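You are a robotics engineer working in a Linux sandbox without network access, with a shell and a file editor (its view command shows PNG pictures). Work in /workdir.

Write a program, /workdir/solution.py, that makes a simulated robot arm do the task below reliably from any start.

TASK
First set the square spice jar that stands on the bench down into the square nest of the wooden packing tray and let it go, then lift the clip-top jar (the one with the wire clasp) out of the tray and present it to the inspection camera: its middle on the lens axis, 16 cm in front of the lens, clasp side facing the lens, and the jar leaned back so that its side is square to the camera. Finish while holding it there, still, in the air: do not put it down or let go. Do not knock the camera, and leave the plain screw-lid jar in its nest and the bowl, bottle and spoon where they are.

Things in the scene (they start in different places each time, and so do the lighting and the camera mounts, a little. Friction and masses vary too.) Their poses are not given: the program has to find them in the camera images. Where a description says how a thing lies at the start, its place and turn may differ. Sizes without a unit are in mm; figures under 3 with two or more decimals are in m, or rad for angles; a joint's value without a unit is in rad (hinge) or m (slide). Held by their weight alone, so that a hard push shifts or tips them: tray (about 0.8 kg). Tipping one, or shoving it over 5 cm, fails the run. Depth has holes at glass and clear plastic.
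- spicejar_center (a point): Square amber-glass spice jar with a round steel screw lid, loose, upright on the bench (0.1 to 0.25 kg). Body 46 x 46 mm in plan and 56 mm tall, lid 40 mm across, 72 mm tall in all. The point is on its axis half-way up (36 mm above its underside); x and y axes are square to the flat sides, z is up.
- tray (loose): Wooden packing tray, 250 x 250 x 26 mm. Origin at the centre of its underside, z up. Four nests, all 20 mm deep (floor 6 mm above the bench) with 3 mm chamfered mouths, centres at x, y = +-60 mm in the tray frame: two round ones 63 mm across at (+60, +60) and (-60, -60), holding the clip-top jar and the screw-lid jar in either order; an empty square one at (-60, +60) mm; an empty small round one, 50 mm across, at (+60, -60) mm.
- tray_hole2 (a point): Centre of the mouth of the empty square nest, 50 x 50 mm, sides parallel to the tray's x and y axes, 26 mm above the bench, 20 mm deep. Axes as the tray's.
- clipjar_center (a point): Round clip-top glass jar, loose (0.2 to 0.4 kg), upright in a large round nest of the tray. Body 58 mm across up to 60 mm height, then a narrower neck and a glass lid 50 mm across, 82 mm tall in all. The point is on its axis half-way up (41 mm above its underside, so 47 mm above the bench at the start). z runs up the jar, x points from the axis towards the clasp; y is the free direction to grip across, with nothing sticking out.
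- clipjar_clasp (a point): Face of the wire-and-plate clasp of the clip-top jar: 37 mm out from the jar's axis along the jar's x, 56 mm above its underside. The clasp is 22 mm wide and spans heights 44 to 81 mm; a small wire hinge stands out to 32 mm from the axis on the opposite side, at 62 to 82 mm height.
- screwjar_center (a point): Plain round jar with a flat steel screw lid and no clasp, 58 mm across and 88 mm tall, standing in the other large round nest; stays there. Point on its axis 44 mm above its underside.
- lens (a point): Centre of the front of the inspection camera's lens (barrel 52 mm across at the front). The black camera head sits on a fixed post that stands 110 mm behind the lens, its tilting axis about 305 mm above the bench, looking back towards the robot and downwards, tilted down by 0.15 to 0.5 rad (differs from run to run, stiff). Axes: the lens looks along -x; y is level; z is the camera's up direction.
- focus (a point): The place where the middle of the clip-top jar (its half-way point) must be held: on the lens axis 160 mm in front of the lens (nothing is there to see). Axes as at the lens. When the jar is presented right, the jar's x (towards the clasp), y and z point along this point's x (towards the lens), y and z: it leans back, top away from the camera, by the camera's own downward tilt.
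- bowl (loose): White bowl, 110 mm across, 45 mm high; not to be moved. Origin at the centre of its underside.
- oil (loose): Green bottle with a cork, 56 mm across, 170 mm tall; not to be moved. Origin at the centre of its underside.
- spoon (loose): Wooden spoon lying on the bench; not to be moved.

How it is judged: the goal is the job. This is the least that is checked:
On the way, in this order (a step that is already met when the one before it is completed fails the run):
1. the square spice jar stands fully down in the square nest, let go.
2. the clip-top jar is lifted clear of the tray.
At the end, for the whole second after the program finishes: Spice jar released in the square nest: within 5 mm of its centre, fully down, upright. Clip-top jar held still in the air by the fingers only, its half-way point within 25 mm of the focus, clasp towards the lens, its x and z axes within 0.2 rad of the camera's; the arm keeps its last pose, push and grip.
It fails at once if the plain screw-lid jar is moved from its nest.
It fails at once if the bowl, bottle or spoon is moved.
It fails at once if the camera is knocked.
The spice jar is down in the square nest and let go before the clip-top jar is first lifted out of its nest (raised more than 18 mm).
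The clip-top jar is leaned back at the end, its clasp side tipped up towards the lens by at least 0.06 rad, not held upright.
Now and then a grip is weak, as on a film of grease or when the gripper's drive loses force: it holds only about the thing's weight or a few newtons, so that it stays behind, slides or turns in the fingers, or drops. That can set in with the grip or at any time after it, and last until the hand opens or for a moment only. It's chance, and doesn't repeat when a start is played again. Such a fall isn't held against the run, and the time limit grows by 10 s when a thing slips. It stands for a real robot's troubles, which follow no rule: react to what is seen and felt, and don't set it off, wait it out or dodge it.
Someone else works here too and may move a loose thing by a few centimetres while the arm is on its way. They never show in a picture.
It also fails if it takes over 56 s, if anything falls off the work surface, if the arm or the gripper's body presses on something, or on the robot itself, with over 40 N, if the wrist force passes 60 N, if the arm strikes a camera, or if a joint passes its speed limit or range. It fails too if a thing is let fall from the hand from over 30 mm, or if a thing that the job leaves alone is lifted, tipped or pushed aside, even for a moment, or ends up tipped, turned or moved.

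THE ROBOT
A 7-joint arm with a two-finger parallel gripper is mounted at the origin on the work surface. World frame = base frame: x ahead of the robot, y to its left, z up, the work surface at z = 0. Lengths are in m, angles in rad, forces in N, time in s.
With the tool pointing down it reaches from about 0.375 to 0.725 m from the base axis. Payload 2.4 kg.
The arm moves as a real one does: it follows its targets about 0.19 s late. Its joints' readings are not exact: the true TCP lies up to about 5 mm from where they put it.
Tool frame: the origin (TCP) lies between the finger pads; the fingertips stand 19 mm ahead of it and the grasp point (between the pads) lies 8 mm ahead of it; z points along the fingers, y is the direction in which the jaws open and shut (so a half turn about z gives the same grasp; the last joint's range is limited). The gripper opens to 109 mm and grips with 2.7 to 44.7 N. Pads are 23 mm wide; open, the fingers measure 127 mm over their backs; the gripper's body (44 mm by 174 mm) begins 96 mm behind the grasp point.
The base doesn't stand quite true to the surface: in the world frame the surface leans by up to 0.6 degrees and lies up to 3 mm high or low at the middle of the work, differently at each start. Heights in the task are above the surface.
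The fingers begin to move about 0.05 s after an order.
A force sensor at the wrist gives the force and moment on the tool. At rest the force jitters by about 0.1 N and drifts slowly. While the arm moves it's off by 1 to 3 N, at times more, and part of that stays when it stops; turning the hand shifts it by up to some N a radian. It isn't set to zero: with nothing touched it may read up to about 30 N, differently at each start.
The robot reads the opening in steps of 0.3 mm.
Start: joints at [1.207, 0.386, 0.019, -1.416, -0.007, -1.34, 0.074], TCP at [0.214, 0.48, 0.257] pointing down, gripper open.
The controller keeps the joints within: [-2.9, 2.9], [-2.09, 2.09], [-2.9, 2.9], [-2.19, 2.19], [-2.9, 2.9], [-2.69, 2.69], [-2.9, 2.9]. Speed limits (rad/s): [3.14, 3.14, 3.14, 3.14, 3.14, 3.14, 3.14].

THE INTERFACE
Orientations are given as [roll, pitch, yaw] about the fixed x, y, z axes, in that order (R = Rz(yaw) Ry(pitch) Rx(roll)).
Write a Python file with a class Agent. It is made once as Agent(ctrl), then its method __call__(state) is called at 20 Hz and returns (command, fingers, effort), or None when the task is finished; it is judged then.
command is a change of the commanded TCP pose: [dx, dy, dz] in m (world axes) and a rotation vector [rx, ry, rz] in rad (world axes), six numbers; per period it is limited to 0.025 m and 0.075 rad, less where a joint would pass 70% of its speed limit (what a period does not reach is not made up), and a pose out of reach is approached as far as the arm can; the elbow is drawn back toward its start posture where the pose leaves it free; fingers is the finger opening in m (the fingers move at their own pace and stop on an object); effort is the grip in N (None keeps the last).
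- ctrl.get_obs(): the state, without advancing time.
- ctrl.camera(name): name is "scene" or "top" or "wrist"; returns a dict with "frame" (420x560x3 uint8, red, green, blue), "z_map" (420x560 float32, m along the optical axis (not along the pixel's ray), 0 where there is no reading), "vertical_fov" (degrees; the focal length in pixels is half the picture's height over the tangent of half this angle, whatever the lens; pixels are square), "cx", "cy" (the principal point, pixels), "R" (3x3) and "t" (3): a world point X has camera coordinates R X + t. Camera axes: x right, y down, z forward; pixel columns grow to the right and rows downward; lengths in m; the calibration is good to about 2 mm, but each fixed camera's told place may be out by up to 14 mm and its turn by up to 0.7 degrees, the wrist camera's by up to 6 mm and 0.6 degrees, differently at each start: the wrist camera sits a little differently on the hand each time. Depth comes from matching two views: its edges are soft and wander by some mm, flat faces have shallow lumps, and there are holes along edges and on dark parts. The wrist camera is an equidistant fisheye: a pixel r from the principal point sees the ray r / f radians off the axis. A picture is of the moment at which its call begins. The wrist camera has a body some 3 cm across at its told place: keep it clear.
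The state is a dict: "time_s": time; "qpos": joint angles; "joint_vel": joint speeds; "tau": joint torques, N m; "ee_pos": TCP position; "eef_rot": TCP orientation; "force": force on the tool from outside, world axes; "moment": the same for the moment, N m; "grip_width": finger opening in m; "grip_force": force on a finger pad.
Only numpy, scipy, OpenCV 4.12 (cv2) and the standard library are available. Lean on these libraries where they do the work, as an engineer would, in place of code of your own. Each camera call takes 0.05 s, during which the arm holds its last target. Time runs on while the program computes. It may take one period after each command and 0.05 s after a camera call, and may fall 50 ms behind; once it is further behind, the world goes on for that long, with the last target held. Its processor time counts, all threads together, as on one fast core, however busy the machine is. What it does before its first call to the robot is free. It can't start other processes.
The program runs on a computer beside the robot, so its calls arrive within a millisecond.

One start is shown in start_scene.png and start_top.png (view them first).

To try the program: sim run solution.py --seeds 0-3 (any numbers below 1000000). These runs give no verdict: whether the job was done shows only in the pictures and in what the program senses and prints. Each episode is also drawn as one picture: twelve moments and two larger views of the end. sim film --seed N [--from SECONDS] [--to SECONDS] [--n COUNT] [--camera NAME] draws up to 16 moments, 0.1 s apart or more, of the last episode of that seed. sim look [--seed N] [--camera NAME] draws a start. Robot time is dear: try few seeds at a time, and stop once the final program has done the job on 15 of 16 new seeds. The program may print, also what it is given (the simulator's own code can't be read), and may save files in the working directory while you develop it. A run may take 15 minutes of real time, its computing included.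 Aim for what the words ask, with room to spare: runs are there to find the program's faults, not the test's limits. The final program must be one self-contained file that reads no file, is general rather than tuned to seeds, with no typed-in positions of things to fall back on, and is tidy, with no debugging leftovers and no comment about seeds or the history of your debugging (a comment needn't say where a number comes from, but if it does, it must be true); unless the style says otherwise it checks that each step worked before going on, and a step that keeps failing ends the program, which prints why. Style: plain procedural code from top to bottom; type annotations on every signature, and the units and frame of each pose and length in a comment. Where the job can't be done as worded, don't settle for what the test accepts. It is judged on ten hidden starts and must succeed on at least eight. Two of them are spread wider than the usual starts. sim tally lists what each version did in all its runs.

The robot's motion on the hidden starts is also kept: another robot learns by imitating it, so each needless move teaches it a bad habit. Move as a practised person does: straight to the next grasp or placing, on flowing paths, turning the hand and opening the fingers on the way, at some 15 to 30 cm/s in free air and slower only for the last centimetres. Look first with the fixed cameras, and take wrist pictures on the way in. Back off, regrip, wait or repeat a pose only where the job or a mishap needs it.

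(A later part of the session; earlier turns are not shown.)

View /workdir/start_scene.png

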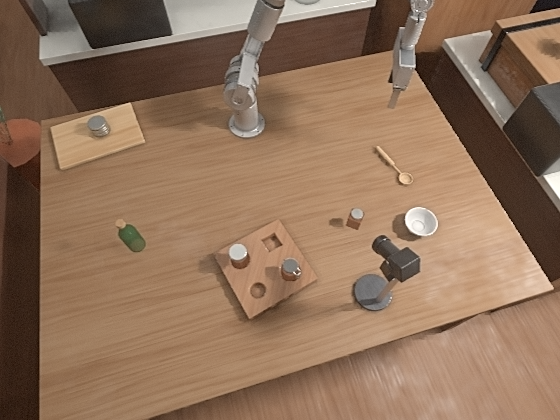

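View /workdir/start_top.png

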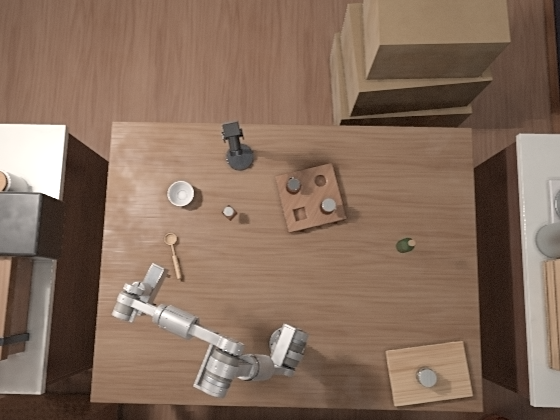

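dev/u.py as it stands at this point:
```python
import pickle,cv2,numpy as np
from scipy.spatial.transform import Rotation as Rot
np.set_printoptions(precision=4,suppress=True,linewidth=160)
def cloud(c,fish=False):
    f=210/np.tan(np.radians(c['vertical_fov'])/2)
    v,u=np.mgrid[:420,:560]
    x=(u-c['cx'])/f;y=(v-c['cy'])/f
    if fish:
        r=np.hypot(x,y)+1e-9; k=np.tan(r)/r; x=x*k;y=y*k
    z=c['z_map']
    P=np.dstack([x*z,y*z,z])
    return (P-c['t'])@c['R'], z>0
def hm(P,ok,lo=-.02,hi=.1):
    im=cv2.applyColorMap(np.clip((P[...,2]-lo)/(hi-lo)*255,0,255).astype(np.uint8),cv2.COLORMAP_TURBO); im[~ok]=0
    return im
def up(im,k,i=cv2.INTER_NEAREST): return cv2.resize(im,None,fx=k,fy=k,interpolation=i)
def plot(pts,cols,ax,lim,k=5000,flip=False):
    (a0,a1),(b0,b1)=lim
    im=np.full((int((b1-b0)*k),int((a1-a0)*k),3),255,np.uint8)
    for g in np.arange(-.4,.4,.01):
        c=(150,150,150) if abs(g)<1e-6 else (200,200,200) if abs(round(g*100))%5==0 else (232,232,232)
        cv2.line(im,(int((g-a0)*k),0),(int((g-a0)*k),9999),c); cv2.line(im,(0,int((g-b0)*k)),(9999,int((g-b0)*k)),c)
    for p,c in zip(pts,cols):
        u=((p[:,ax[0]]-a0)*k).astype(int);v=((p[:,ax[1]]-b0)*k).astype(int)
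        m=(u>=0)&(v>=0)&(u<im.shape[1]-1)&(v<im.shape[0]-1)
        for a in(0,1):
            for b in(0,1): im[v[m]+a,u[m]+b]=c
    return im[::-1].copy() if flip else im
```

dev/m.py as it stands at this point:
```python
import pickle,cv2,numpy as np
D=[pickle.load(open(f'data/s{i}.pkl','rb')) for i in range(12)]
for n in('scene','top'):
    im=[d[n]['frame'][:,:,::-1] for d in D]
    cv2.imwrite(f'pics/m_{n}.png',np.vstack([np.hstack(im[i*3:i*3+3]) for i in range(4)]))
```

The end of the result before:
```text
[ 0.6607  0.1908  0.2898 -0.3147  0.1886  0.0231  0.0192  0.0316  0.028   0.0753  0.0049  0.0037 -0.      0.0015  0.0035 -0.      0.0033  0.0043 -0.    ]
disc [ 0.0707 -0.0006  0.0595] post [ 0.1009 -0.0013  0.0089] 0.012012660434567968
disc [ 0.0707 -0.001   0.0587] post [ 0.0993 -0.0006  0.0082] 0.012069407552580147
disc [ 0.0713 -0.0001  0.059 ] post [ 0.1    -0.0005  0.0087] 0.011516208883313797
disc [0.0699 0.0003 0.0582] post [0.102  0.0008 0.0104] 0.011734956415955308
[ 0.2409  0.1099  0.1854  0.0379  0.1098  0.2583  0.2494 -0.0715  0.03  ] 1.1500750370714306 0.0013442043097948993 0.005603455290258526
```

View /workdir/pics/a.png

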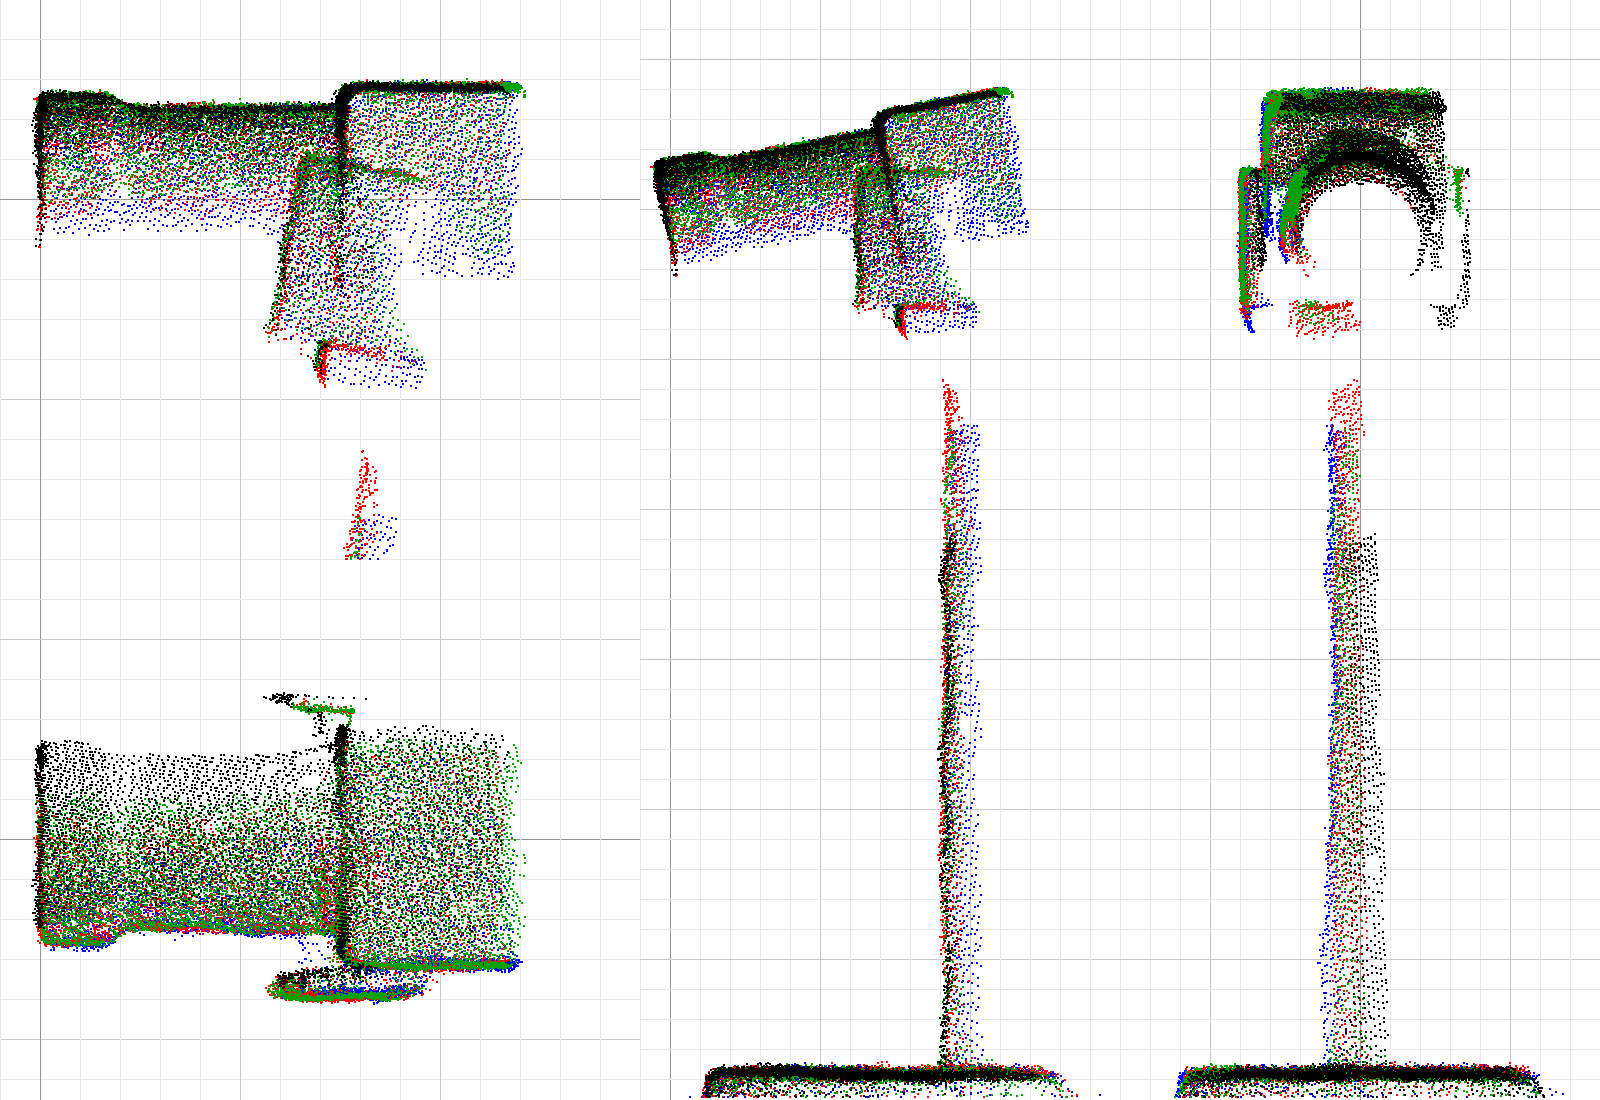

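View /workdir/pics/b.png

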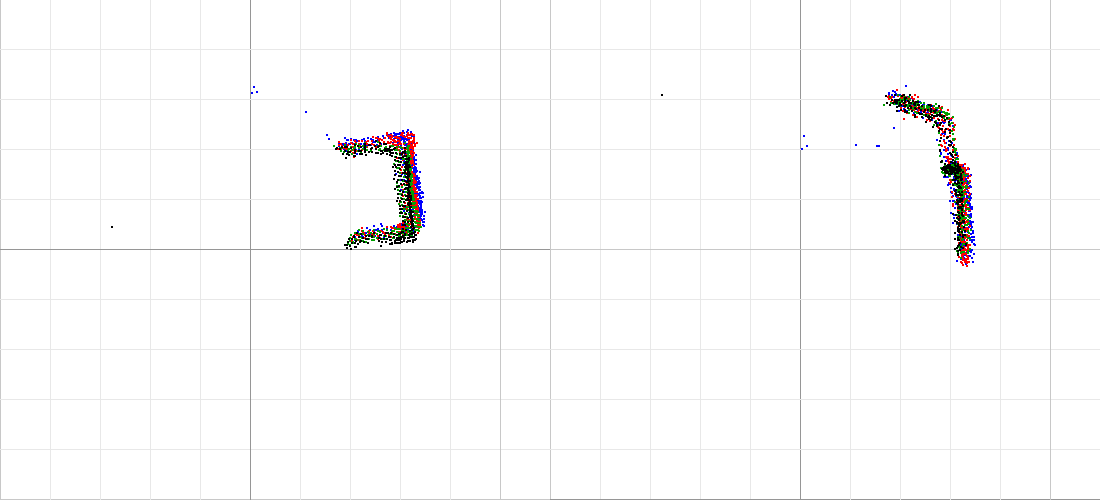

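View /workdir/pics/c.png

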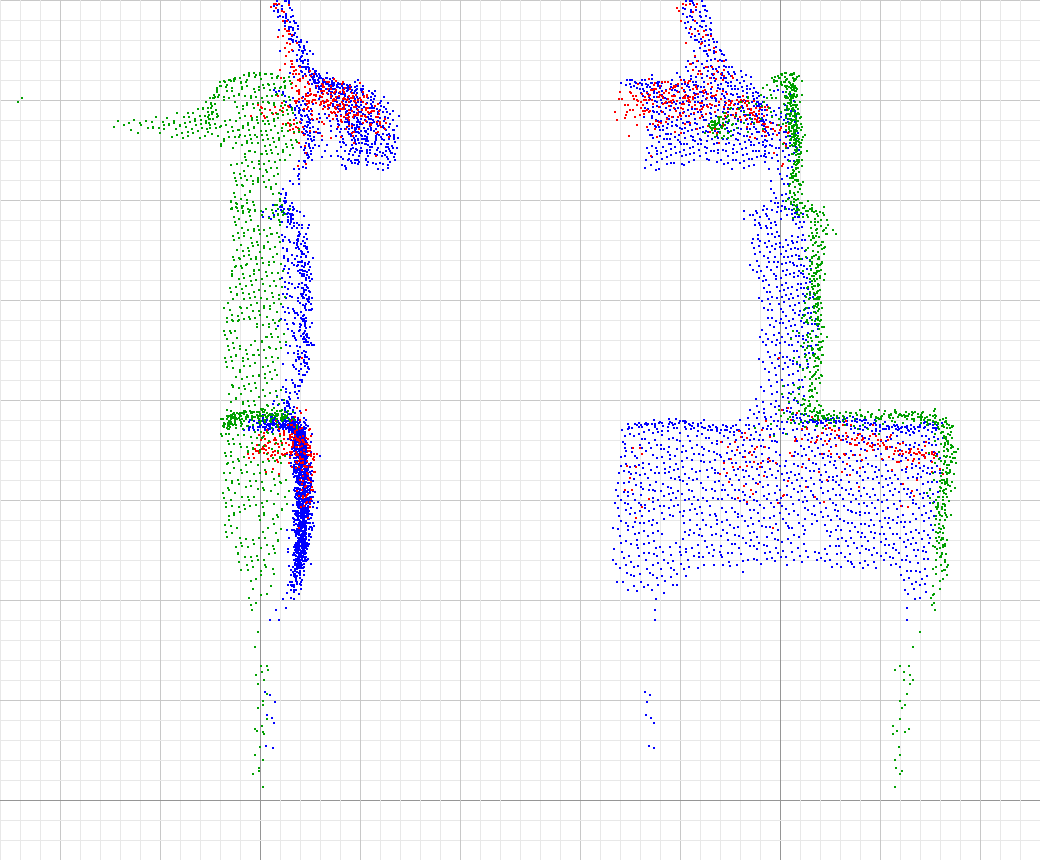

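```bash
cd /workdir; cat > dev/p1.py <<'E'
"""Pack the square spice jar into its nest, then present the clip-top jar to the inspection camera.

Conventions: lengths in m, angles in rad, times in s, forces in N. A pose is a 4x4 matrix, in the
world (= base) frame unless its comment says otherwise. A jar's frame has its origin at the centre
of its underside, z up the jar (and x towards the clasp). The inspection camera's "head" frame has
its origin on the tilting axis, with the lens looking along -x. A shape is a function giving the
signed distance (m) from points in a thing's own frame to its surface.
"""
from collections.abc import Callable, Generator
from dataclasses import dataclass, field
from functools import lru_cache
from itertools import product
from typing import Any, NoReturn

import cv2
import numpy as np
from scipy.optimize import least_squares
from scipy.spatial.transform import Rotation

cv2.setNumThreads(1)

Array = np.ndarray
Shape = Callable[[Array], Array]
Evidence = list[tuple[Array, Shape]]  # (N, K, 3) world points: one of each row of K lies on the shape
Steps = Generator[tuple, None, Any]  # yields one (command, fingers, effort) per period

UP = np.array([0.0, 0.0, 1.0])

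# Things (m, each in its own frame).
TRAY_TOP = 0.026
NEST_FLOOR = 0.006
SQUARE_NEST = np.array([-0.06, 0.06, NEST_FLOOR])
SMALL_NEST = np.array([0.06, -0.06, NEST_FLOOR])
ROUND_NESTS = np.array([[0.06, 0.06, NEST_FLOOR], [-0.06, -0.06, NEST_FLOOR]])
PIVOT_HEIGHT = 0.305  # tilting axis above the bench
LENS_AHEAD = 0.080  # lens front ahead of the tilting axis
FOOT_AHEAD = 0.008  # centre of the post's round foot ahead of the tilting axis
FOOT_TOP = 0.012
FOCUS_AHEAD = 0.160  # focus ahead of the lens


# ---------------------------------------------------------------- geometry

def make_pose(position: Array, rotation: Array) -> Array:
    """Pose from a position (m) and a 3x3 rotation."""
    pose = np.eye(4)
    pose[:3, :3], pose[:3, 3] = rotation, position
    return pose


def turn(x: float = 0.0, y: float = 0.0, z: float = 0.0) -> Array:
    """3x3 rotation for the rotation vector (x, y, z) (rad)."""
    return cv2.Rodrigues(np.array([x, y, z], float))[0]


def turn_between(start: Array, end: Array) -> Array:
    """Rotation vector (rad, parent axes) that takes one pose's orientation to another's."""
    return Rotation.from_matrix(end[:3, :3] @ start[:3, :3].T).as_rotvec()


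def gap(start: Array, end: Array) -> Array:
    """Six-vector (m, rad; parent axes) from one pose to another."""
    return np.r_[end[:3, 3] - start[:3, 3], turn_between(start, end)]


def nudged(pose: Array, change: Array) -> Array:
    """The pose shifted, and turned about its own origin, by a six-vector (m, rad; parent axes)."""
    return make_pose(pose[:3, 3] + change[:3], turn(*change[3:]) @ pose[:3, :3])


def to_local(pose: Array, points: Array) -> Array:
    """Points (m) of the pose's parent frame in the pose's own frame."""
    return (points - pose[:3, 3]) @ pose[:3, :3]


def to_parent(pose: Array, points: Array) -> Array:
    """Points (m) of the pose's own frame in its parent frame."""
    return points @ pose[:3, :3].T + pose[:3, 3]


def heading(pose: Array) -> float:
    """Direction (rad about world z) of the pose's x axis."""
    return float(np.arctan2(pose[1, 0], pose[0, 0]))


def wrap(angle: float) -> float:
    """The angle (rad) brought into -pi..pi."""
    return (angle + np.pi) % (2 * np.pi) - np.pi


def length(vector: Array) -> float:
    """Euclidean length, in the vector's unit."""
    return float(np.linalg.norm(vector))


def capped(vector: Array, limit: float) -> Array:
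    """The vector shortened to at most `limit` (same unit)."""
    return vector * min(1.0, limit / (length(vector) + 1e-12))


def thinned(rows: Array, count: int) -> Array:
    """At most `count` evenly spread rows."""
    return rows[np.linspace(0, len(rows) - 1, min(count, len(rows))).astype(int)]


# ---------------------------------------------------------------- shapes (all lengths in m)

def span(value: Array, low: float, high: float) -> Array:
    """Signed distance to the interval low..high."""
    return np.abs(value - (low + high) / 2) - (high - low) / 2


def common(first: Array, second: Array) -> Array:
    """Signed distance to the overlap of two shapes that meet at right angles."""
    outside = np.sqrt(np.maximum(first, 0) ** 2 + np.maximum(second, 0) ** 2)
    return outside + np.minimum(np.maximum(first, second), 0)


def radius(first: Array, second: Array) -> Array:
    """Distance from an axis, given the two coordinates across it."""
    return np.sqrt(first * first + second * second)


def spice_lid_shape(p: Array) -> Array:
    """Steel lid of the spice jar, jar frame."""
    return common(radius(p[..., 0], p[..., 1]) - 0.020, span(p[..., 2], 0.059, 0.072))


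def spice_glass_shape(p: Array) -> Array:
    """Square body of the spice jar, jar frame."""
    sides = np.maximum(np.abs(p[..., 0]), np.abs(p[..., 1])) - 0.023
    return common(sides, span(p[..., 2], 0.0, 0.056))


def clip_glass_shape(p: Array) -> Array:
    """Body and glass lid of the clip-top jar, jar frame."""
    out, z = radius(p[..., 0], p[..., 1]), p[..., 2]
    return np.minimum(common(out - 0.029, span(z, 0.0, 0.060)), common(out - 0.025, span(z, 0.060, 0.082)))


def clasp_shape(p: Array) -> Array:
    """Plate, wires and hinge of the clip-top jar, jar frame."""
    x, y, z = p[..., 0], np.abs(p[..., 1]), p[..., 2]
    plate = common(common(span(x, 0.032, 0.037), span(z, 0.044, 0.066)), y - 0.011)
    upright = common(span(x, 0.031, 0.035), span(z, 0.066, 0.077))
    over = common(span(x, 0.019, 0.034), span(z + 0.3 * (x - 0.019), 0.078, 0.082))
    wires = common(np.minimum(upright, over), span(y, 0.007, 0.011))
    hinge = common(common(span(x, -0.032, -0.027), span(z, 0.062, 0.082)), y - 0.004)
    return np.minimum(np.minimum(plate, wires), hinge)


def tray_outline(p: Array) -> Array:
    """The tray's top face in plan, without its two empty nests, tray frame."""
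    x, y = p[..., 0], p[..., 1]
    outer = np.maximum(np.abs(x), np.abs(y)) - 0.125
    square = 0.025 - np.maximum(np.abs(x - SQUARE_NEST[0]), np.abs(y - SQUARE_NEST[1]))
    small = 0.025 - radius(x - SMALL_NEST[0], y - SMALL_NEST[1])
    return np.maximum(outer, np.maximum(square, small))


def foot_outline(p: Array) -> Array:
    """The round foot of the inspection camera's post in plan, about its centre."""
    return radius(p[..., 0], p[..., 1]) - 0.0595


def head_shape(p: Array) -> Array:
    """Hood, barrel, housing and yoke of the inspection camera, head frame."""
    x, y, z = p[..., 0], np.abs(p[..., 1]), p[..., 2]
    out = radius(y, z)
    hood = common(out - 0.026, span(x, -LENS_AHEAD, -0.060))
    barrel = common(out - 0.023, span(x, -0.070, 0.0))
    housing = common(common(y - 0.031, np.abs(z) - 0.028), span(x, -0.005, 0.041))
    yoke = common(common(span(x - 0.3 * z, -0.016, 0.016), span(z, -0.045, 0.008)), y - 0.039)
    return np.minimum(np.minimum(hood, barrel), np.minimum(housing, yoke))


@dataclass
class Jar:
    """What a jar is like, and where it was last seen."""
    name: str
    glass: Shape  # the part that leaves a hole in the depth
    metal: Shape  # the part that gives depth
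    width: float  # m, across the grip
    height: float  # m
    grip_height: float  # m, jar frame: where the TCP goes
    period: float  # rad about the jar's z after which it looks the same
    pose: Array = field(default_factory=lambda: np.eye(4))  # world frame
    in_hand: Array | None = None  # pose in the tool frame while held
    seen_at: float = -np.inf  # s, time of its last wrist picture


# ---------------------------------------------------------------- pictures

@dataclass
class View:
    """One picture, turned slightly so that the bench in it is level."""
    time: float  # s
    colour: Array
    eye: Array  # pose of the camera: x right, y down, z forward
    lens: tuple[float, float, float, bool]  # focal length, cx, cy (pixels), is fisheye
    valid: Array  # pixels with a depth reading
    points: Array  # m, world frame, one per pixel
    bench: float  # m, world z of the bench
    height: Array  # m above the bench, one per pixel
    tool: Array  # pose of the TCP when it was taken
    opening: float  # m, between the fingers when it was taken


@lru_cache
def pixel_rays(lens: tuple[float, float, float, bool]) -> Array:
    """Each pixel's ray in the camera frame, scaled to z = 1."""
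    focal, cx, cy, fisheye = lens
    rows, columns = np.mgrid[:420, :560]
    x, y = (columns - cx) / focal, (rows - cy) / focal
    angle = radius(x, y) + 1e-9
    stretch = np.tan(angle) / angle if fisheye else 1.0
    return np.dstack([x * stretch, y * stretch, np.ones_like(x)]).astype(np.float32)


def read_picture(picture: dict, fisheye: bool) -> tuple[Array, tuple[float, float, float, bool], Array]:
    """The camera's told pose, its lens, and each pixel's point (m, camera frame)."""
    focal = picture["z_map"].shape[0] / 2 / np.tan(np.radians(picture["vertical_fov"]) / 2)
    lens = (float(focal), float(picture["cx"]), float(picture["cy"]), fisheye)
    eye = make_pose(-picture["R"].T @ picture["t"], picture["R"].T)
    return eye, lens, pixel_rays(lens) * picture["z_map"][..., None]


def tool_pose(state: dict) -> Array:
    """The TCP's pose as the joints read it."""
    return make_pose(state["ee_pos"], Rotation.from_euler("xyz", state["eef_rot"]).as_matrix())


def make_view(picture: dict, state: dict, mount_error: Array | None) -> View:
    """Level a picture on the bench. `mount_error` (m, tool frame) is None for a fixed camera."""
    on_wrist = mount_error is not None
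    eye, lens, local = read_picture(picture, on_wrist)
    tool, valid = tool_pose(state), picture["z_map"] > 0
    if on_wrist:
        eye[:3, 3] -= tool[:3, :3] @ mount_error
    near = to_parent(eye, local[::6, ::6][valid[::6, ::6]])
    near = near[(np.abs(near[:, 2]) < 0.04) & (near[:, 0] > 0.05) & (radius(near[:, 0], near[:, 1]) < 0.9)]
    pivot = (tool if on_wrist else eye)[:3, 3].copy()
    design = np.c_[np.ones(len(near)), near[:, :2] - pivot[:2]]
    plane = np.array([np.percentile(near[:, 2], 15) if len(near) else 0.0, 0.0, 0.0])
    for band in (0.012, 0.007, 0.004, 0.003) if on_wrist else (0.025, 0.015, 0.010, 0.008):
        flat = np.abs(design @ plane - near[:, 2]) < band
        if flat.sum() > 50:
            plane = np.linalg.lstsq(design[flat], near[flat, 2], rcond=None)[0]
    level = turn(-plane[2], plane[1], 0.0)
    eye = make_pose(pivot + level @ (eye[:3, 3] - pivot), level @ eye[:3, :3])
    points = cv2.transform(local, eye[:3])
    return View(state["time_s"], picture["frame"], eye, lens, valid, points, plane[0],
                np.where(valid, points[..., 2] - np.float32(plane[0]), np.float32(0)), tool, state["grip_width"])


def measure_mount_error(picture: dict, state: dict) -> Array:
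    """How far (m, tool frame) the wrist camera misplaces the open hand that it sees."""
    eye, _, local = read_picture(picture, True)
    p = to_parent(np.linalg.inv(tool_pose(state)) @ eye, local[picture["z_map"] > 0])
    palm = p[(span(p[:, 2], -0.13, -0.106) < 0) & (p[:, 0] > 0.005) & (np.abs(p[:, 1]) < 0.06)]
    along_x = np.median(palm[:, 0]) - 0.021  # the palm's front face
    faces = []
    for side in (-1, 1):
        inner = p[(np.abs(p[:, 0] - along_x) < 0.006) & (span(side * p[:, 1], 0.044, 0.068) < 0)
                  & (span(p[:, 2], -0.07, 0.003) < 0)]
        y, z = side * inner[:, 1], inner[:, 2]
        # A finger's inner face steps in by 3 mm where the pad begins, 40 mm behind the TCP.
        faces.append(least_squares(lambda q: y - q[0] - 0.0014 * (1 - np.tanh((z - q[1]) / 0.0014)),
                                   [np.median(y), -0.04], loss="soft_l1", f_scale=0.0003).x)
    return np.array([along_x, (faces[1][0] - faces[0][0]) / 2, (faces[0][1] + faces[1][1]) / 2 + 0.040])


def window(view: View, centre: Array, reach: float) -> tuple[slice, slice] | None:
    """The pixels around a ball (m, world frame); None if its centre is out of the picture."""
    focal, cx, cy, fisheye = view.lens
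    x, y, z = to_local(view.eye, centre)
    if z < 0.02:
        return None
    out = np.hypot(x, y) + 1e-9
    scale = focal * (np.arctan2(out, z) / out if fisheye else 1 / z)
    column, row, half = cx + scale * x, cy + scale * y, focal * reach / z + 2
    if not (0 <= column < view.valid.shape[1] and 0 <= row < view.valid.shape[0]):
        return None
    return np.s_[max(0, int(row - half)):int(row + half), max(0, int(column - half)):int(column + half)]


def rays_in(view: View, part: tuple[slice, slice]) -> Array:
    """Directions (world frame, not of unit length) of the pixels in part of a picture."""
    return pixel_rays(view.lens)[part] @ view.eye[:3, :3].T.astype(np.float32)


def on_hand(view: View, points: Array) -> Array:
    """Which points (m, world frame) belong to the fingers or the palm."""
    p = to_local(view.tool, points)
    across = np.abs(p[..., 1]) - view.opening / 2
    fingers = (span(across, -0.002, 0.016) < 0) & (np.abs(p[..., 0]) < 0.016) & (p[..., 2] < 0.024)
    return fingers | ((p[..., 2] < -0.07) & (np.abs(p[..., 0]) < 0.03) & (np.abs(p[..., 1]) < 0.1))


def smooth_depth(view: View, part: tuple[slice, slice], jump: float) -> Array:
    """Pixels whose neighbours' heights differ by less than `jump` (m): not smeared across an edge."""
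    height, valid, kernel = view.height[part], view.valid[part], np.ones((3, 3), np.uint8)
    highest = cv2.dilate(np.where(valid, height, np.float32(-9)), kernel)
    lowest = cv2.erode(np.where(valid, height, np.float32(9)), kernel)
    return valid & (highest - lowest < jump)


def holes_in(view: View, part: tuple[slice, slice]) -> Array:
    """Pixels in depth holes too wide to be mere edge drop-outs: glass."""
    return cv2.morphologyEx((~view.valid[part]).astype(np.uint8), cv2.MORPH_OPEN, np.ones((3, 3), np.uint8)) > 0


def border_pairs(mask: Array) -> tuple[tuple[Array, Array], tuple[Array, Array]]:
    """Indices of the neighbouring pixels just inside and just outside a mask's border."""
    inside, outside = [], []
    for step in ((0, 1), (0, -1), (1, 0), (-1, 0)):
        found = np.argwhere((mask & ~np.roll(mask, np.negative(step), (0, 1)))[1:-1, 1:-1]) + 1
        inside.append(found)
        outside.append(found + step)
    return tuple(np.vstack(inside).T), tuple(np.vstack(outside).T)


def along_rays(view: View, rays: Array, centre: Array, reach: float, ends: Array | None = None) -> Array:
    """Points (N, K, 3; m, world frame) on rays as they pass `centre`, stopping just past `ends`."""
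    origin = view.eye[:3, 3]
    rays = rays / np.linalg.norm(rays, axis=1, keepdims=True)
    ranges = (rays @ (centre - origin))[:, None] + np.linspace(-reach, reach, 41)
    if ends is not None:
        ranges = np.minimum(ranges, np.linalg.norm(ends - origin, axis=1)[:, None] + 0.006)
    return origin + rays[:, None] * ranges[..., None]


# ---------------------------------------------------------------- fitting shapes to pictures

def nearest(pose: Array, samples: Array, shape: Shape) -> tuple[Array, Array]:
    """Per row of samples, the deepest point (m, the thing's frame) and its distance (m) from the shape."""
    local = to_local(pose, samples)
    distances = shape(local)
    rows, best = np.arange(len(local)), distances.argmin(1)
    found = distances[rows, best]
    if samples.shape[1] > 2:  # a ray stopped by something in front says nothing about the outline
        found = np.where(found < distances[:, -1], found, 1.0)
    return local[rows, best], found


def agreement(pose: Array, evidence: Evidence, tolerance: float) -> float:
    """How many rows of the evidence lie within about `tolerance` (m) of their shape."""
    return sum(float(np.exp(-(nearest(pose, samples, shape)[1] / tolerance) ** 2).sum())
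               for samples, shape in evidence if len(samples))


def fit_pose(start: Array, evidence: Evidence, slack: Array, tolerances: tuple[float, ...]) -> Array:
    """Robust Gauss-Newton fit; `slack` (m, rad; world axes) is how far the pose may be from `start`."""
    pose = start
    for tolerance in tolerances:  # m
        normal = np.diag(1 / slack ** 2)
        pull = normal @ gap(pose, start)
        for samples, shape in evidence:
            if not len(samples):
                continue
            local, distance = nearest(pose, samples, shape)
            around = shape(local + 0.0003 * np.vstack([np.eye(3), -np.eye(3)])[:, None])
            outward = ((around[:3] - around[3:]) / 0.0006).T @ pose[:3, :3].T
            rows = np.c_[outward, np.cross(local @ pose[:3, :3].T, outward)]
            weights = 0.3 / tolerance ** 2 / (1 + (distance / tolerance) ** 2) ** 2
            normal = normal + rows.T @ (rows * weights[:, None])
            pull = pull + rows.T @ (weights * distance)
        pose = nudged(pose, np.linalg.solve(normal, pull))
    return pose


STANDING = np.array([0.03, 0.03, 0.0005, 0.001, 0.001, 0.5])  # slack (m, rad) of a thing flat on its support


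def slab_edges(view: View, top: float, centre: Array, reach: float) -> Array:
    """Samples (m, world frame) on the edges of flat things `top` (m) high, within `reach` (m) of `centre`.

    A pixel half-way down an edge is either on a wall or smeared behind the rim, so each gives two
    samples: its own point, and the point where its ray passes the rim's height.
    """
    kernel = np.ones((5, 5), np.uint8)
    highest, lowest = cv2.dilate(view.height, kernel), cv2.erode(view.height, kernel)
    edge = (np.abs(view.height - 0.57 * top) < 0.14 * top) & (span(highest, 0.8 * top, 1.35 * top) < 0)
    edge &= (lowest < 0.45 * top) & (cv2.erode(view.valid.astype(np.uint8), np.ones((3, 3), np.uint8)) > 0)
    points, origin = view.points[edge], view.eye[:3, 3]
    points = thinned(points[np.linalg.norm(points[:, :2] - centre[:2], axis=1) < reach], 400)
    at_rim = origin + (points - origin) * ((view.bench + 0.9 * top - origin[2]) / (points[:, 2:] - origin[2]))
    return np.stack([points, at_rim], 1)


def fit_slab(view: View, guess: Array, outline: Shape, top: float, reach: float) -> tuple[Array, float, float]:
    """Pose of a flat thing near `guess`, the number of edge samples that agree, and their share."""
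    guess = make_pose([*guess[:2, 3], view.bench], guess[:3, :3])
    edges = slab_edges(view, top, guess[:3, 3], reach)
    if len(edges) < 30:
        return guess, 0.0, 0.0
    evidence = [(edges, outline)]
    pose = fit_pose(guess, evidence, STANDING, (0.02, 0.01, 0.005, 0.003, 0.002, 0.002))
    count = agreement(pose, evidence, 0.004)
    if count < 0.6 * len(edges):  # it may be some centimetres from the guess
        shifts = np.array([[x, y, 0.0] for x, y in product(np.linspace(-0.06, 0.06, 11), repeat=2)])
        distances = outline(to_local(guess, thinned(edges, 80) - shifts[:, None, None])).min(-1)
        shift = shifts[np.exp(-(distances / 0.01) ** 2).sum(1).argmax()]
        other = fit_pose(nudged(guess, np.r_[shift, 0, 0, 0]), evidence, STANDING, (0.01, 0.007, 0.004, 0.002, 0.002))
        other_count = agreement(other, evidence, 0.004)
        if other_count > 1.2 * count:
            pose, count = other, other_count
    return pose, count, count / len(edges)


def jar_evidence(view: View, jar: Jar, guess: Array, margin: float) -> Evidence:
    """Outline rays of the glass and points on the metal, within `margin` (m) of the jar at `guess`."""
    centre = to_parent(guess, UP * jar.height / 2)
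    part = window(view, centre, 0.055 + margin)
    if part is None:
        return []
    points, rays = view.points[part], rays_in(view, part)
    metal = points[smooth_depth(view, part, 0.012) & (view.height[part] > 0.004)]
    local = to_local(guess, metal)
    close = (radius(local[:, 0], local[:, 1]) < 0.04 + margin) & (span(local[:, 2], 0.04, jar.height) < margin)
    metal = thinned(metal[close], 500)
    metal = metal[(jar.metal(to_local(guess, metal)) < margin) & ~on_hand(view, metal)]
    inside, outside = border_pairs(holes_in(view, part))
    beyond = points[outside]
    clear = view.valid[part][outside] & ~on_hand(view, beyond) & (jar.metal(to_local(guess, beyond)) > 0.004)
    chosen = thinned(np.flatnonzero(clear), 110)
    outline = along_rays(view, (rays[inside] + rays[outside])[chosen], centre, 0.05, beyond[chosen])
    outline = outline[jar.glass(to_local(guess, outline)).min(1) < margin]
    return [(outline, jar.glass), (thinned(metal, 120)[:, None], jar.metal)]


def blobs(mask: Array, least: int) -> list[Array]:
    """The connected parts of a mask with at least `least` pixels, as masks, largest first."""
    _, labels, stats, _ = cv2.connectedComponentsWithStats(mask.astype(np.uint8))
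    areas = stats[:, cv2.CC_STAT_AREA]
    return [labels == index for index in np.argsort(-areas) if index and areas[index] >= least]


def in_work_area(points: Array) -> Array:
    """Which points (m, world frame) are ahead of the arm and no farther than it could matter."""
    return (span(radius(points[..., 0], points[..., 1]), 0.25, 1.0) < 0) & (points[..., 0] > 0.12)


def find_tray(view: View) -> Array | None:
    """The tray's pose from a fixed camera."""
    top = (np.abs(view.height - TRAY_TOP) < 0.008) & in_work_area(view.points)
    for blob in blobs(cv2.morphologyEx(top.astype(np.uint8), cv2.MORPH_OPEN, np.ones((5, 5), np.uint8)), 800):
        (x, y), sides, degrees = cv2.minAreaRect(np.ascontiguousarray(view.points[blob][:, :2]))
        if max(abs(side - 0.25) for side in sides) > 0.04:
            continue
        guess = make_pose([x, y, view.bench], turn(z=np.radians(degrees)))
        pose = fit_slab(view, guess, tray_outline, TRAY_TOP, 0.2)[0]
        # Of the four quarter turns, the right one has the roomiest empty nest where the square one belongs.
        sunk = view.points[view.valid & (view.height < 0.016) & (radius(view.points[..., 0] - x, view.points[..., 1] - y) < 0.14)]
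        turns = [nudged(pose, np.r_[0, 0, 0, 0, 0, k * np.pi / 2]) for k in range(4)]
        room = [(np.abs(to_local(option, sunk) - SQUARE_NEST)[:, :2].max(1) < 0.033).sum() for option in turns]
        if DEBUG: print('room', room)
        return fit_slab(view, turns[int(np.argmax(room))], tray_outline, TRAY_TOP, 0.2)[0]
    return None


def find_lids(view: View, part: tuple[slice, slice], top: float) -> list[Array]:
    """Centres (m, world frame) of flat spots of the spice lid's size, `top` (m) above the bench, beside glass."""
    points, glass = view.points[part], holes_in(view, part)
    near_glass = cv2.dilate((~view.valid[part] if view.eye[2, 3] > 1.5 else glass).astype(np.uint8), np.ones((3, 3), np.uint8)) > 0
    found = []
    for blob in blobs(np.abs(view.height[part] - top) < 0.011, 25):
        lid = points[blob]
        lid = lid[~on_hand(view, lid)]
        if len(lid) < 25 or (blob & near_glass).sum() < 8:
            continue
        centre, across = cv2.minEnclosingCircle(np.ascontiguousarray(lid[:, :2]))
        if 0.014 < across < 0.027 and lid[:, :2].std(0).min() > 0.007:
            found.append(np.array([*centre, view.bench + top]))
    return found


def fit_standing_jar(view: View, jar: Jar, base: Array, tries: int) -> tuple[Array, float]:
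    """Pose of a jar standing within a few mm of `base` (m, world frame), its turn unknown, and the agreement."""
    best, best_count = make_pose(base, np.eye(3)), 0.0
    options = [make_pose(base, turn(z=jar.period * k / tries)) for k in range(tries)]
    evidence = jar_evidence(view, jar, options[0], 0.015)
    best = max(options, key=lambda option: agreement(option, evidence, 0.003))
    best = fit_pose(best, evidence, STANDING, (0.005, 0.003, 0.002, 0.0015, 0.0015))
    return best, agreement(best, evidence, 0.002)


def clasp_direction(view: View, base: Array) -> tuple[float, float]:
    """Direction (rad about world z) of the clasp on a jar standing at `base` (m, world frame), and its pixel count."""
    part = window(view, base + 0.05 * UP, 0.06)
    if part is None:
        return 0.0, 0.0
    points = view.points[part][smooth_depth(view, part, 0.02)]
    x, y, z = (points[~on_hand(view, points)] - base).T
    angles = np.arctan2(y, x)[(span(radius(x, y), 0.024, 0.046) < 0) & (span(z, 0.045, 0.088) < 0)]
    if not len(angles):
        return 0.0, 0.0
    trials = np.linspace(-np.pi, np.pi, 48, endpoint=False)
    votes = np.exp(-(wrap(angles - trials[:, None]) / 0.45) ** 2).sum(1)
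    return float(trials[votes.argmax()]), float(votes.max())


def head_evidence(view: View, guess: Array) -> Evidence:
    """Outline rays (grey against wood) and depth points of the inspection camera's head near `guess`."""
    centre = to_parent(guess, np.array([-0.02, 0.0, 0.0]))
    part = window(view, centre, 0.11)
    if part is None:
        return []
    warmth = view.colour[..., 0].astype(np.float32) - view.colour[..., 2]
    wood = np.median(warmth[part][view.valid[part] & (np.abs(view.height[part]) < 0.01)])
    inside, outside = border_pairs(warmth[part] < 0.45 * wood)
    rays = rays_in(view, part)
    outline = along_rays(view, thinned(rays[inside] + rays[outside], 260), centre, 0.08)
    outline = outline[head_shape(to_local(guess, outline)).min(1) < 0.02]
    points = view.points[part][smooth_depth(view, part, 0.015) & (view.height[part] > 0.24)]
    return [(outline, head_shape), (thinned(points, 150)[:, None], head_shape)]


def find_head(view: View) -> Array | None:
    """Pose of the inspection camera's head from a fixed camera."""
    warmth = view.colour[..., 0].astype(np.float32) - view.colour[..., 2]
    high = (span(view.height, 0.25, 0.37) < 0) & in_work_area(view.points) & (warmth < 25)
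    high &= radius(view.points[..., 0] - view.tool[0, 3], view.points[..., 1] - view.tool[1, 3]) > 0.15
    for blob in blobs(high, 150):
        points = view.points[blob]
        middle = np.median(points, axis=0)
        if np.median(view.colour[blob]) > 140 or np.percentile(np.linalg.norm(points - middle, axis=1), 90) > 0.1:
            continue
        rough = [(thinned(points, 100)[:, None], head_shape)]
        slack = np.array([0.03, 0.03, 0.003, 0.01, 0.01, 0.5])
        options = []
        for yaw in np.arctan2(middle[1], middle[0]) + np.linspace(-1.0, 1.0, 5):
            guess = make_pose([*middle[:2], view.bench + PIVOT_HEIGHT], turn(z=yaw) @ turn(y=-0.32))
            options.append(fit_pose(guess, rough, slack, (0.02, 0.01, 0.005, 0.005)))
        head = max(options, key=lambda option: agreement(option, rough, 0.005))
        evidence = head_evidence(view, head)
        start = np.array([head[0, 3], head[1, 3], view.bench + PIVOT_HEIGHT, heading(head), 0.32])

        def errors(q: Array) -> Array:
            """Misfits (m) for pivot x, y, z (m, world frame), yaw and tilt (rad)."""
            pose = make_pose(q[:3], turn(z=q[3]) @ turn(y=-q[4]))
            return np.concatenate([shape(to_local(pose, samples)).min(1) for samples, shape in evidence])

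        q = least_squares(errors, start, loss="cauchy", f_scale=0.002, x_scale=[1, 1, 1, 15, 15], max_nfev=12,
                          diff_step=None, xtol=1e-4, ftol=1e-3).x
        return make_pose(q[:3], turn(z=q[3]) @ turn(y=-q[4]))
    return None
DEBUG=True
E
cat > dev/t1.py <<'E'
from u import *
import p1 as S,time
def desc(T): return 'None' if T is None else '%s yaw %.3f tilt %.3f'%(T[:3,3],S.heading(T),np.arcsin(T[2,0]))
for i in range(12):
    d=pickle.load(open(f'data/s{i}.pkl','rb'));st=d['st'];print('seed',i)
    spice=S.Jar('s',S.spice_glass_shape,S.spice_lid_shape,.046,.072,.046,np.pi/2)
    t=time.process_time();me=S.measure_mount_error(d['wrist'],st);print(' mount',me,'%.3f'%(time.process_time()-t))
    for n in('scene','top','wrist'):
        t=time.process_time();v=S.make_view(d[n],st,me if n=='wrist' else None);t1=time.process_time()
        if n!='wrist':
            tr=S.find_tray(v);t2=time.process_time();h=S.find_head(v);t3=time.process_time()
            if h is not None:
                f,c,s=S.fit_slab(v,S.make_pose(h[:3,3],np.eye(3)),S.foot_outline,.012,.1); h[2,3]-=v.bench
                ft=(S.turn(z=S.heading(h)).T@(f[:3,3]-h[:3,3]))[:2],round(c),round(s,2)
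            print(' ',n,'tray',desc(tr),'head',desc(h),ft,'%.3f %.3f %.3f'%(t1-t,t2-t1,t3-t2))
            if tr is not None: print('     clasp',[np.round(S.clasp_direction(v,S.to_parent(tr,p)),2) for p in S.ROUND_NESTS])
        for l in S.find_lids(v,np.s_[:,:],.072):
            if S.in_work_area(l):
                T,c=S.fit_standing_jar(v,spice,l-[0,0,.072],6);print('     lid',n,l,desc(T),round(S.heading(T)%(np.pi/2),3),round(c))
E
python3 dev/t1.py
```

```text
seed 0
 mount [-0.0026  0.0016 -0.0016] 0.076
room [np.int64(0), np.int64(164), np.int64(0), np.int64(197)]
  scene tray [ 0.5113 -0.2893  0.0047] yaw -0.346 tilt 0.000 head [0.7434 0.147  0.307 ] yaw -0.340 tilt 0.206 (array([-0.0109,  0.0039]), 41, 0.47) 0.031 0.047 0.096
     clasp [array([ 0.39, 16.4 ]), array([ 0.  , 25.71])]
     lid scene [0.3907 0.2968 0.0767] [0.3904 0.2994 0.0048] yaw 1.074 tilt -0.000 1.074 63
  top tray None head [0.7488 0.1482 0.3026] yaw -0.317 tilt 0.147 (array([0., 0.]), 0, 0.0) 0.029 0.001 0.104
     lid top [0.4016 0.3004 0.0768] [0.3977 0.3029 0.0048] yaw 1.150 tilt -0.000 1.15 16
     lid wrist [0.3908 0.3063 0.0809] [0.3888 0.3081 0.0089] yaw 1.050 tilt -0.000 1.05 200
seed 1
 mount [-0.0016 -0.0044 -0.0009] 0.048
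room [np.int64(196), np.int64(4), np.int64(185), np.int64(2)]
  scene tray [ 0.6415 -0.1043 -0.0088] yaw 0.319 tilt 0.000 head [0.8421 0.0181 0.3048] yaw 0.170 tilt 0.261 (array([-0.01  ,  0.0031]), 46, 0.51) 0.014 0.031 0.099
     clasp [array([-0.13, 16.82]), array([ 0.26, 18.54])]
     lid scene [0.5058 0.1271 0.0632] [ 0.5047  0.1256 -0.0087] yaw 0.190 tilt -0.000 0.19 79
  top tray None head [0.834  0.0253 0.306 ] yaw 0.124 tilt 0.351 (array([-0.0207,  0.0052]), 9, 0.23) 0.002 0.013 0.111
     lid top [0.4939 0.1322 0.0696] [ 0.4943  0.1328 -0.0023] yaw 0.200 tilt -0.000 0.2 6
     lid wrist [0.4907 0.1255 0.0782] [0.4909 0.1285 0.0062] yaw 0.205 tilt 0.000 0.205 165
seed 2
 mount [-0.0041  0.0004  0.0013] 0.058
room [np.int64(2), np.int64(168), np.int64(0), np.int64(189)]
  scene tray [ 0.6071 -0.1678 -0.0084] yaw -0.287 tilt 0.000 head [0.8491 0.0217 0.3064] yaw -0.089 tilt 0.330 (array([-0.0079,  0.0011]), 42, 0.54) 0.003 0.045 0.095
     clasp [array([ 0.  , 15.53]), array([-1.05,  3.31])]
     lid scene [0.5045 0.331  0.0636] [ 0.5012  0.3312 -0.0083] yaw 0.492 tilt 0.000 0.492 71
  top tray None head [0.8546 0.0086 0.3028] yaw -0.091 tilt 0.311 (array([-0.0213, -0.008 ]), 11, 0.23) 0.014 0.001 0.111
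     lid top [0.5041 0.3189 0.0814] [0.5077 0.3199 0.0094] yaw 0.469 tilt -0.000 0.469 23
     lid wrist [0.5094 0.3284 0.0761] [0.5091 0.3323 0.0043] yaw 0.479 tilt 0.000 0.479 190
seed 3
 mount [ 0.0012 -0.     -0.0027] 0.040
room [np.int64(178), np.int64(1), np.int64(142), np.int64(0)]
  scene tray [ 0.5104 -0.2188 -0.0005] yaw 0.058 tilt 0.000 head [0.817  0.1924 0.3063] yaw -0.386 tilt 0.497 (array([-0.0076, -0.0002]), 45, 0.56) 0.015 0.031 0.110
     clasp [array([ 0.  , 16.52]), array([-0.39, 14.01])]
     lid scene [0.5188 0.226  0.0715] [ 0.5182  0.2272 -0.0004] yaw 0.002 tilt -0.000 0.002 89
  top tray None head [0.8063 0.1838 0.3068] yaw -0.343 tilt 0.543 (array([ 0.0023, -0.0317]), 13, 0.23) 0.014 0.001 0.125
     lid top [0.5132 0.2173 0.0853] [0.5168 0.2211 0.0133] yaw 1.568 tilt 0.000 1.568 13
     lid wrist [0.5281 0.2242 0.0724] [0.5285 0.2252 0.0002] yaw 0.018 tilt 0.000 0.018 192
seed 4
 mount [ 0.0017 -0.0002  0.0046] 0.052
room [np.int64(0), np.int64(226), np.int64(2), np.int64(210)]
  scene tray [ 0.6432 -0.2391  0.0073] yaw 2.861 tilt -0.000 head [ 0.8379 -0.0051  0.3063] yaw 0.125 tilt 0.497 (array([-0.0092,  0.0041]), 42, 0.47) 0.015 0.047 0.192
     clasp [array([-0.65,  9.6 ]), array([ 0. , 22.9])]
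     lid scene [0.4986 0.2623 0.0793] [0.4953 0.264  0.0074] yaw 0.286 tilt -0.000 0.286 73
  top tray None head [ 0.8347 -0.0058  0.3017] yaw 0.144 tilt 0.595 (array([-0.0015, -0.0008]), 12, 0.21) 0.015 0.001 0.053
     lid top [0.5029 0.2626 0.0708] [ 0.5039  0.2644 -0.0012] yaw 0.235 tilt -0.000 0.235 18
     lid wrist [0.4957 0.2595 0.0795] [0.495  0.2618 0.0076] yaw 0.308 tilt 0.000 0.308 196
seed 5
 mount [0.0044 0.0011 0.0037] 0.058
room [np.int64(2), np.int64(160), np.int64(0), np.int64(188)]
  scene tray [ 0.5741 -0.2133  0.0027] yaw -0.141 tilt 0.000 head [0.8006 0.1911 0.3045] yaw 0.041 tilt 0.260 (array([-0.0066,  0.0022]), 54, 0.49) 0.016 0.035 0.130
     clasp [array([-1.05, 10.5 ]), array([ 0. , 18.9])]
     lid scene [0.4798 0.2191 0.0747] [0.4768 0.2183 0.0025] yaw 1.040 tilt -0.000 1.04 65
  top tray None head [0.8    0.1762 0.3056] yaw -0.007 tilt 0.371 (array([-0.0102, -0.0028]), 9, 0.22) 0.002 0.013 0.098
     lid top [0.4762 0.2127 0.0701] [ 0.4787  0.2133 -0.0019] yaw 0.996 tilt -0.000 0.996 7
     lid wrist [0.473  0.2241 0.0778] [0.4723 0.2272 0.0058] yaw 0.971 tilt -0.000 0.971 172
seed 6
 mount [ 0.0006  0.0016 -0.0044] 0.058
room [np.int64(0), np.int64(176), np.int64(0), np.int64(224)]
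  scene tray [ 0.5997 -0.1999  0.0041] yaw -0.071 tilt -0.000 head [0.7656 0.2158 0.3057] yaw 0.161 tilt 0.210 (array([-0.0066,  0.0048]), 40, 0.38) 0.002 0.046 0.097
     clasp [array([-0.26, 16.33]), array([ 0.65, 14.53])]
  top tray None head [0.7613 0.2185 0.3021] yaw 0.040 tilt 0.172 (array([-0.0171, -0.0015]), 12, 0.28) 0.014 0.001 0.127
     lid top [0.6153 0.2772 0.0749] [0.6173 0.2795 0.0029] yaw 1.116 tilt 0.000 1.116 18
seed 7
 mount [ 0.0005 -0.002  -0.001 ] 0.057
room [np.int64(1), np.int64(174), np.int64(2), np.int64(151)]
  scene tray [ 0.5132 -0.0172  0.0022] yaw 2.952 tilt -0.000 head [0.8083 0.0319 0.3048] yaw -0.201 tilt 0.204 (array([-0.0142,  0.0028]), 66, 0.61) 0.003 0.046 0.111
     clasp [array([ 0.13, 17.  ]), array([-0.26, 17.82])]
     lid scene [0.3784 0.2022 0.0742] [0.3758 0.2031 0.0021] yaw -0.026 tilt -0.000 1.545 65
  top tray None head [0.799  0.0217 0.3068] yaw -0.169 tilt 0.266 (array([-0.0084, -0.0086]), 9, 0.19) 0.014 0.001 0.149
     lid top [0.3551 0.1858 0.0625] [ 0.3568  0.1864 -0.0095] yaw 0.030 tilt -0.000 0.03 10
     lid wrist [0.3808 0.1977 0.0784] [0.3819 0.2013 0.0064] yaw 0.013 tilt -0.000 0.013 167
seed 8
 mount [-0.0011 -0.0026 -0.0003] 0.059
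room [np.int64(173), np.int64(3), np.int64(200), np.int64(0)]
  scene tray [ 0.597  -0.1633 -0.0021] yaw -2.945 tilt -0.000 head [0.7667 0.0952 0.3047] yaw 0.256 tilt 0.216 (array([-0.0079,  0.0073]), 47, 0.45) 0.003 0.032 0.189
     clasp [array([ 0.13, 21.45]), array([-0.13, 28.22])]
     lid scene [0.5057 0.3918 0.0699] [ 0.5045  0.3952 -0.0021] yaw -0.033 tilt -0.000 1.538 69
  top tray None head [0.7629 0.0903 0.3039] yaw 0.454 tilt 0.304 (array([-0.0282,  0.028 ]), 7, 0.24) 0.002 0.001 0.084
     lid top [0.5051 0.3886 0.0838] [0.5059 0.3895 0.0118] yaw 0.043 tilt 0.000 0.043 18
     lid wrist [0.4956 0.3903 0.0745] [0.4931 0.3902 0.0027] yaw 0.000 tilt 0.000 0.0 199
seed 9
 mount [-0.0001  0.0019 -0.001 ] 0.073
room [np.int64(162), np.int64(2), np.int64(170), np.int64(2)]
  scene tray [ 0.4667 -0.3059 -0.0023] yaw -2.940 tilt 0.000 head [0.7718 0.1499 0.3061] yaw -0.205 tilt 0.408 (array([-0.0121, -0.002 ]), 52, 0.56) 0.003 0.046 0.095
     clasp [array([ 0.39, 20.97]), array([ 0.79, 11.  ])]
     lid scene [0.438  0.301  0.0697] [ 0.4365  0.3027 -0.0023] yaw 0.572 tilt -0.000 0.572 70
  top tray None head [0.7911 0.1573 0.3023] yaw -0.172 tilt 0.397 (array([-0.0211, -0.0271]), 11, 0.22) 0.014 0.001 0.126
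     lid top [0.4627 0.3126 0.0833] [0.4632 0.3123 0.0112] yaw 0.465 tilt 0.000 0.465 13
     lid wrist [0.439  0.2962 0.0748] [0.4392 0.299  0.003 ] yaw 0.514 tilt 0.000 0.514 201
seed 10
 mount [-0.0031 -0.004   0.0031] 0.046
room [np.int64(1), np.int64(164), np.int64(1), np.int64(194)]
  scene tray [ 0.5691 -0.1782  0.0011] yaw -0.249 tilt 0.000 head [ 0.8253 -0.0214  0.3069] yaw -0.185 tilt 0.472 (array([-0.009 ,  0.0018]), 46, 0.58) 0.015 0.046 0.145
     clasp [array([-0.13, 17.73]), array([ 0.39, 32.58])]
     lid scene [0.5427 0.3891 0.0731] [0.5423 0.3902 0.0011] yaw 1.249 tilt 0.000 1.249 74
  top tray None head [ 0.8273 -0.035   0.3007] yaw -0.306 tilt 0.496 (array([-0.0219, -0.0217]), 10, 0.16) 0.014 0.001 0.102
     lid top [0.5548 0.3674 0.0738] [0.557  0.3715 0.0018] yaw 0.681 tilt 0.000 0.681 6
     lid wrist [0.5336 0.3869 0.0806] [0.5328 0.3868 0.0085] yaw 1.243 tilt -0.000 1.243 205
seed 11
 mount [-0.0043  0.0011  0.003 ] 0.049
room [np.int64(1), np.int64(138), np.int64(3), np.int64(154)]
  scene tray [ 0.4929 -0.0763 -0.0084] yaw -0.315 tilt 0.000 head [0.7904 0.0315 0.3058] yaw 0.294 tilt 0.216 (array([-0.0075,  0.0021]), 43, 0.47) 0.015 0.048 0.113
     clasp [array([-0.92, 12.58]), array([-0.13, 15.52])]
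     lid scene [0.366  0.2981 0.0636] [ 0.3638  0.3013 -0.0085] yaw 0.448 tilt 0.000 0.448 53
  top tray None head [0.7818 0.0432 0.2997] yaw 0.297 tilt 0.133 (array([-0.0213, -0.0045]), 10, 0.23) 0.014 0.001 0.114
     lid top [0.3543 0.3132 0.063 ] [ 0.3599  0.3127 -0.009 ] yaw 1.404 tilt 0.000 1.404 10
     lid wrist [0.375  0.303  0.0695] [ 0.3748  0.3049 -0.0025] yaw 0.313 tilt 0.000 0.313 185
```

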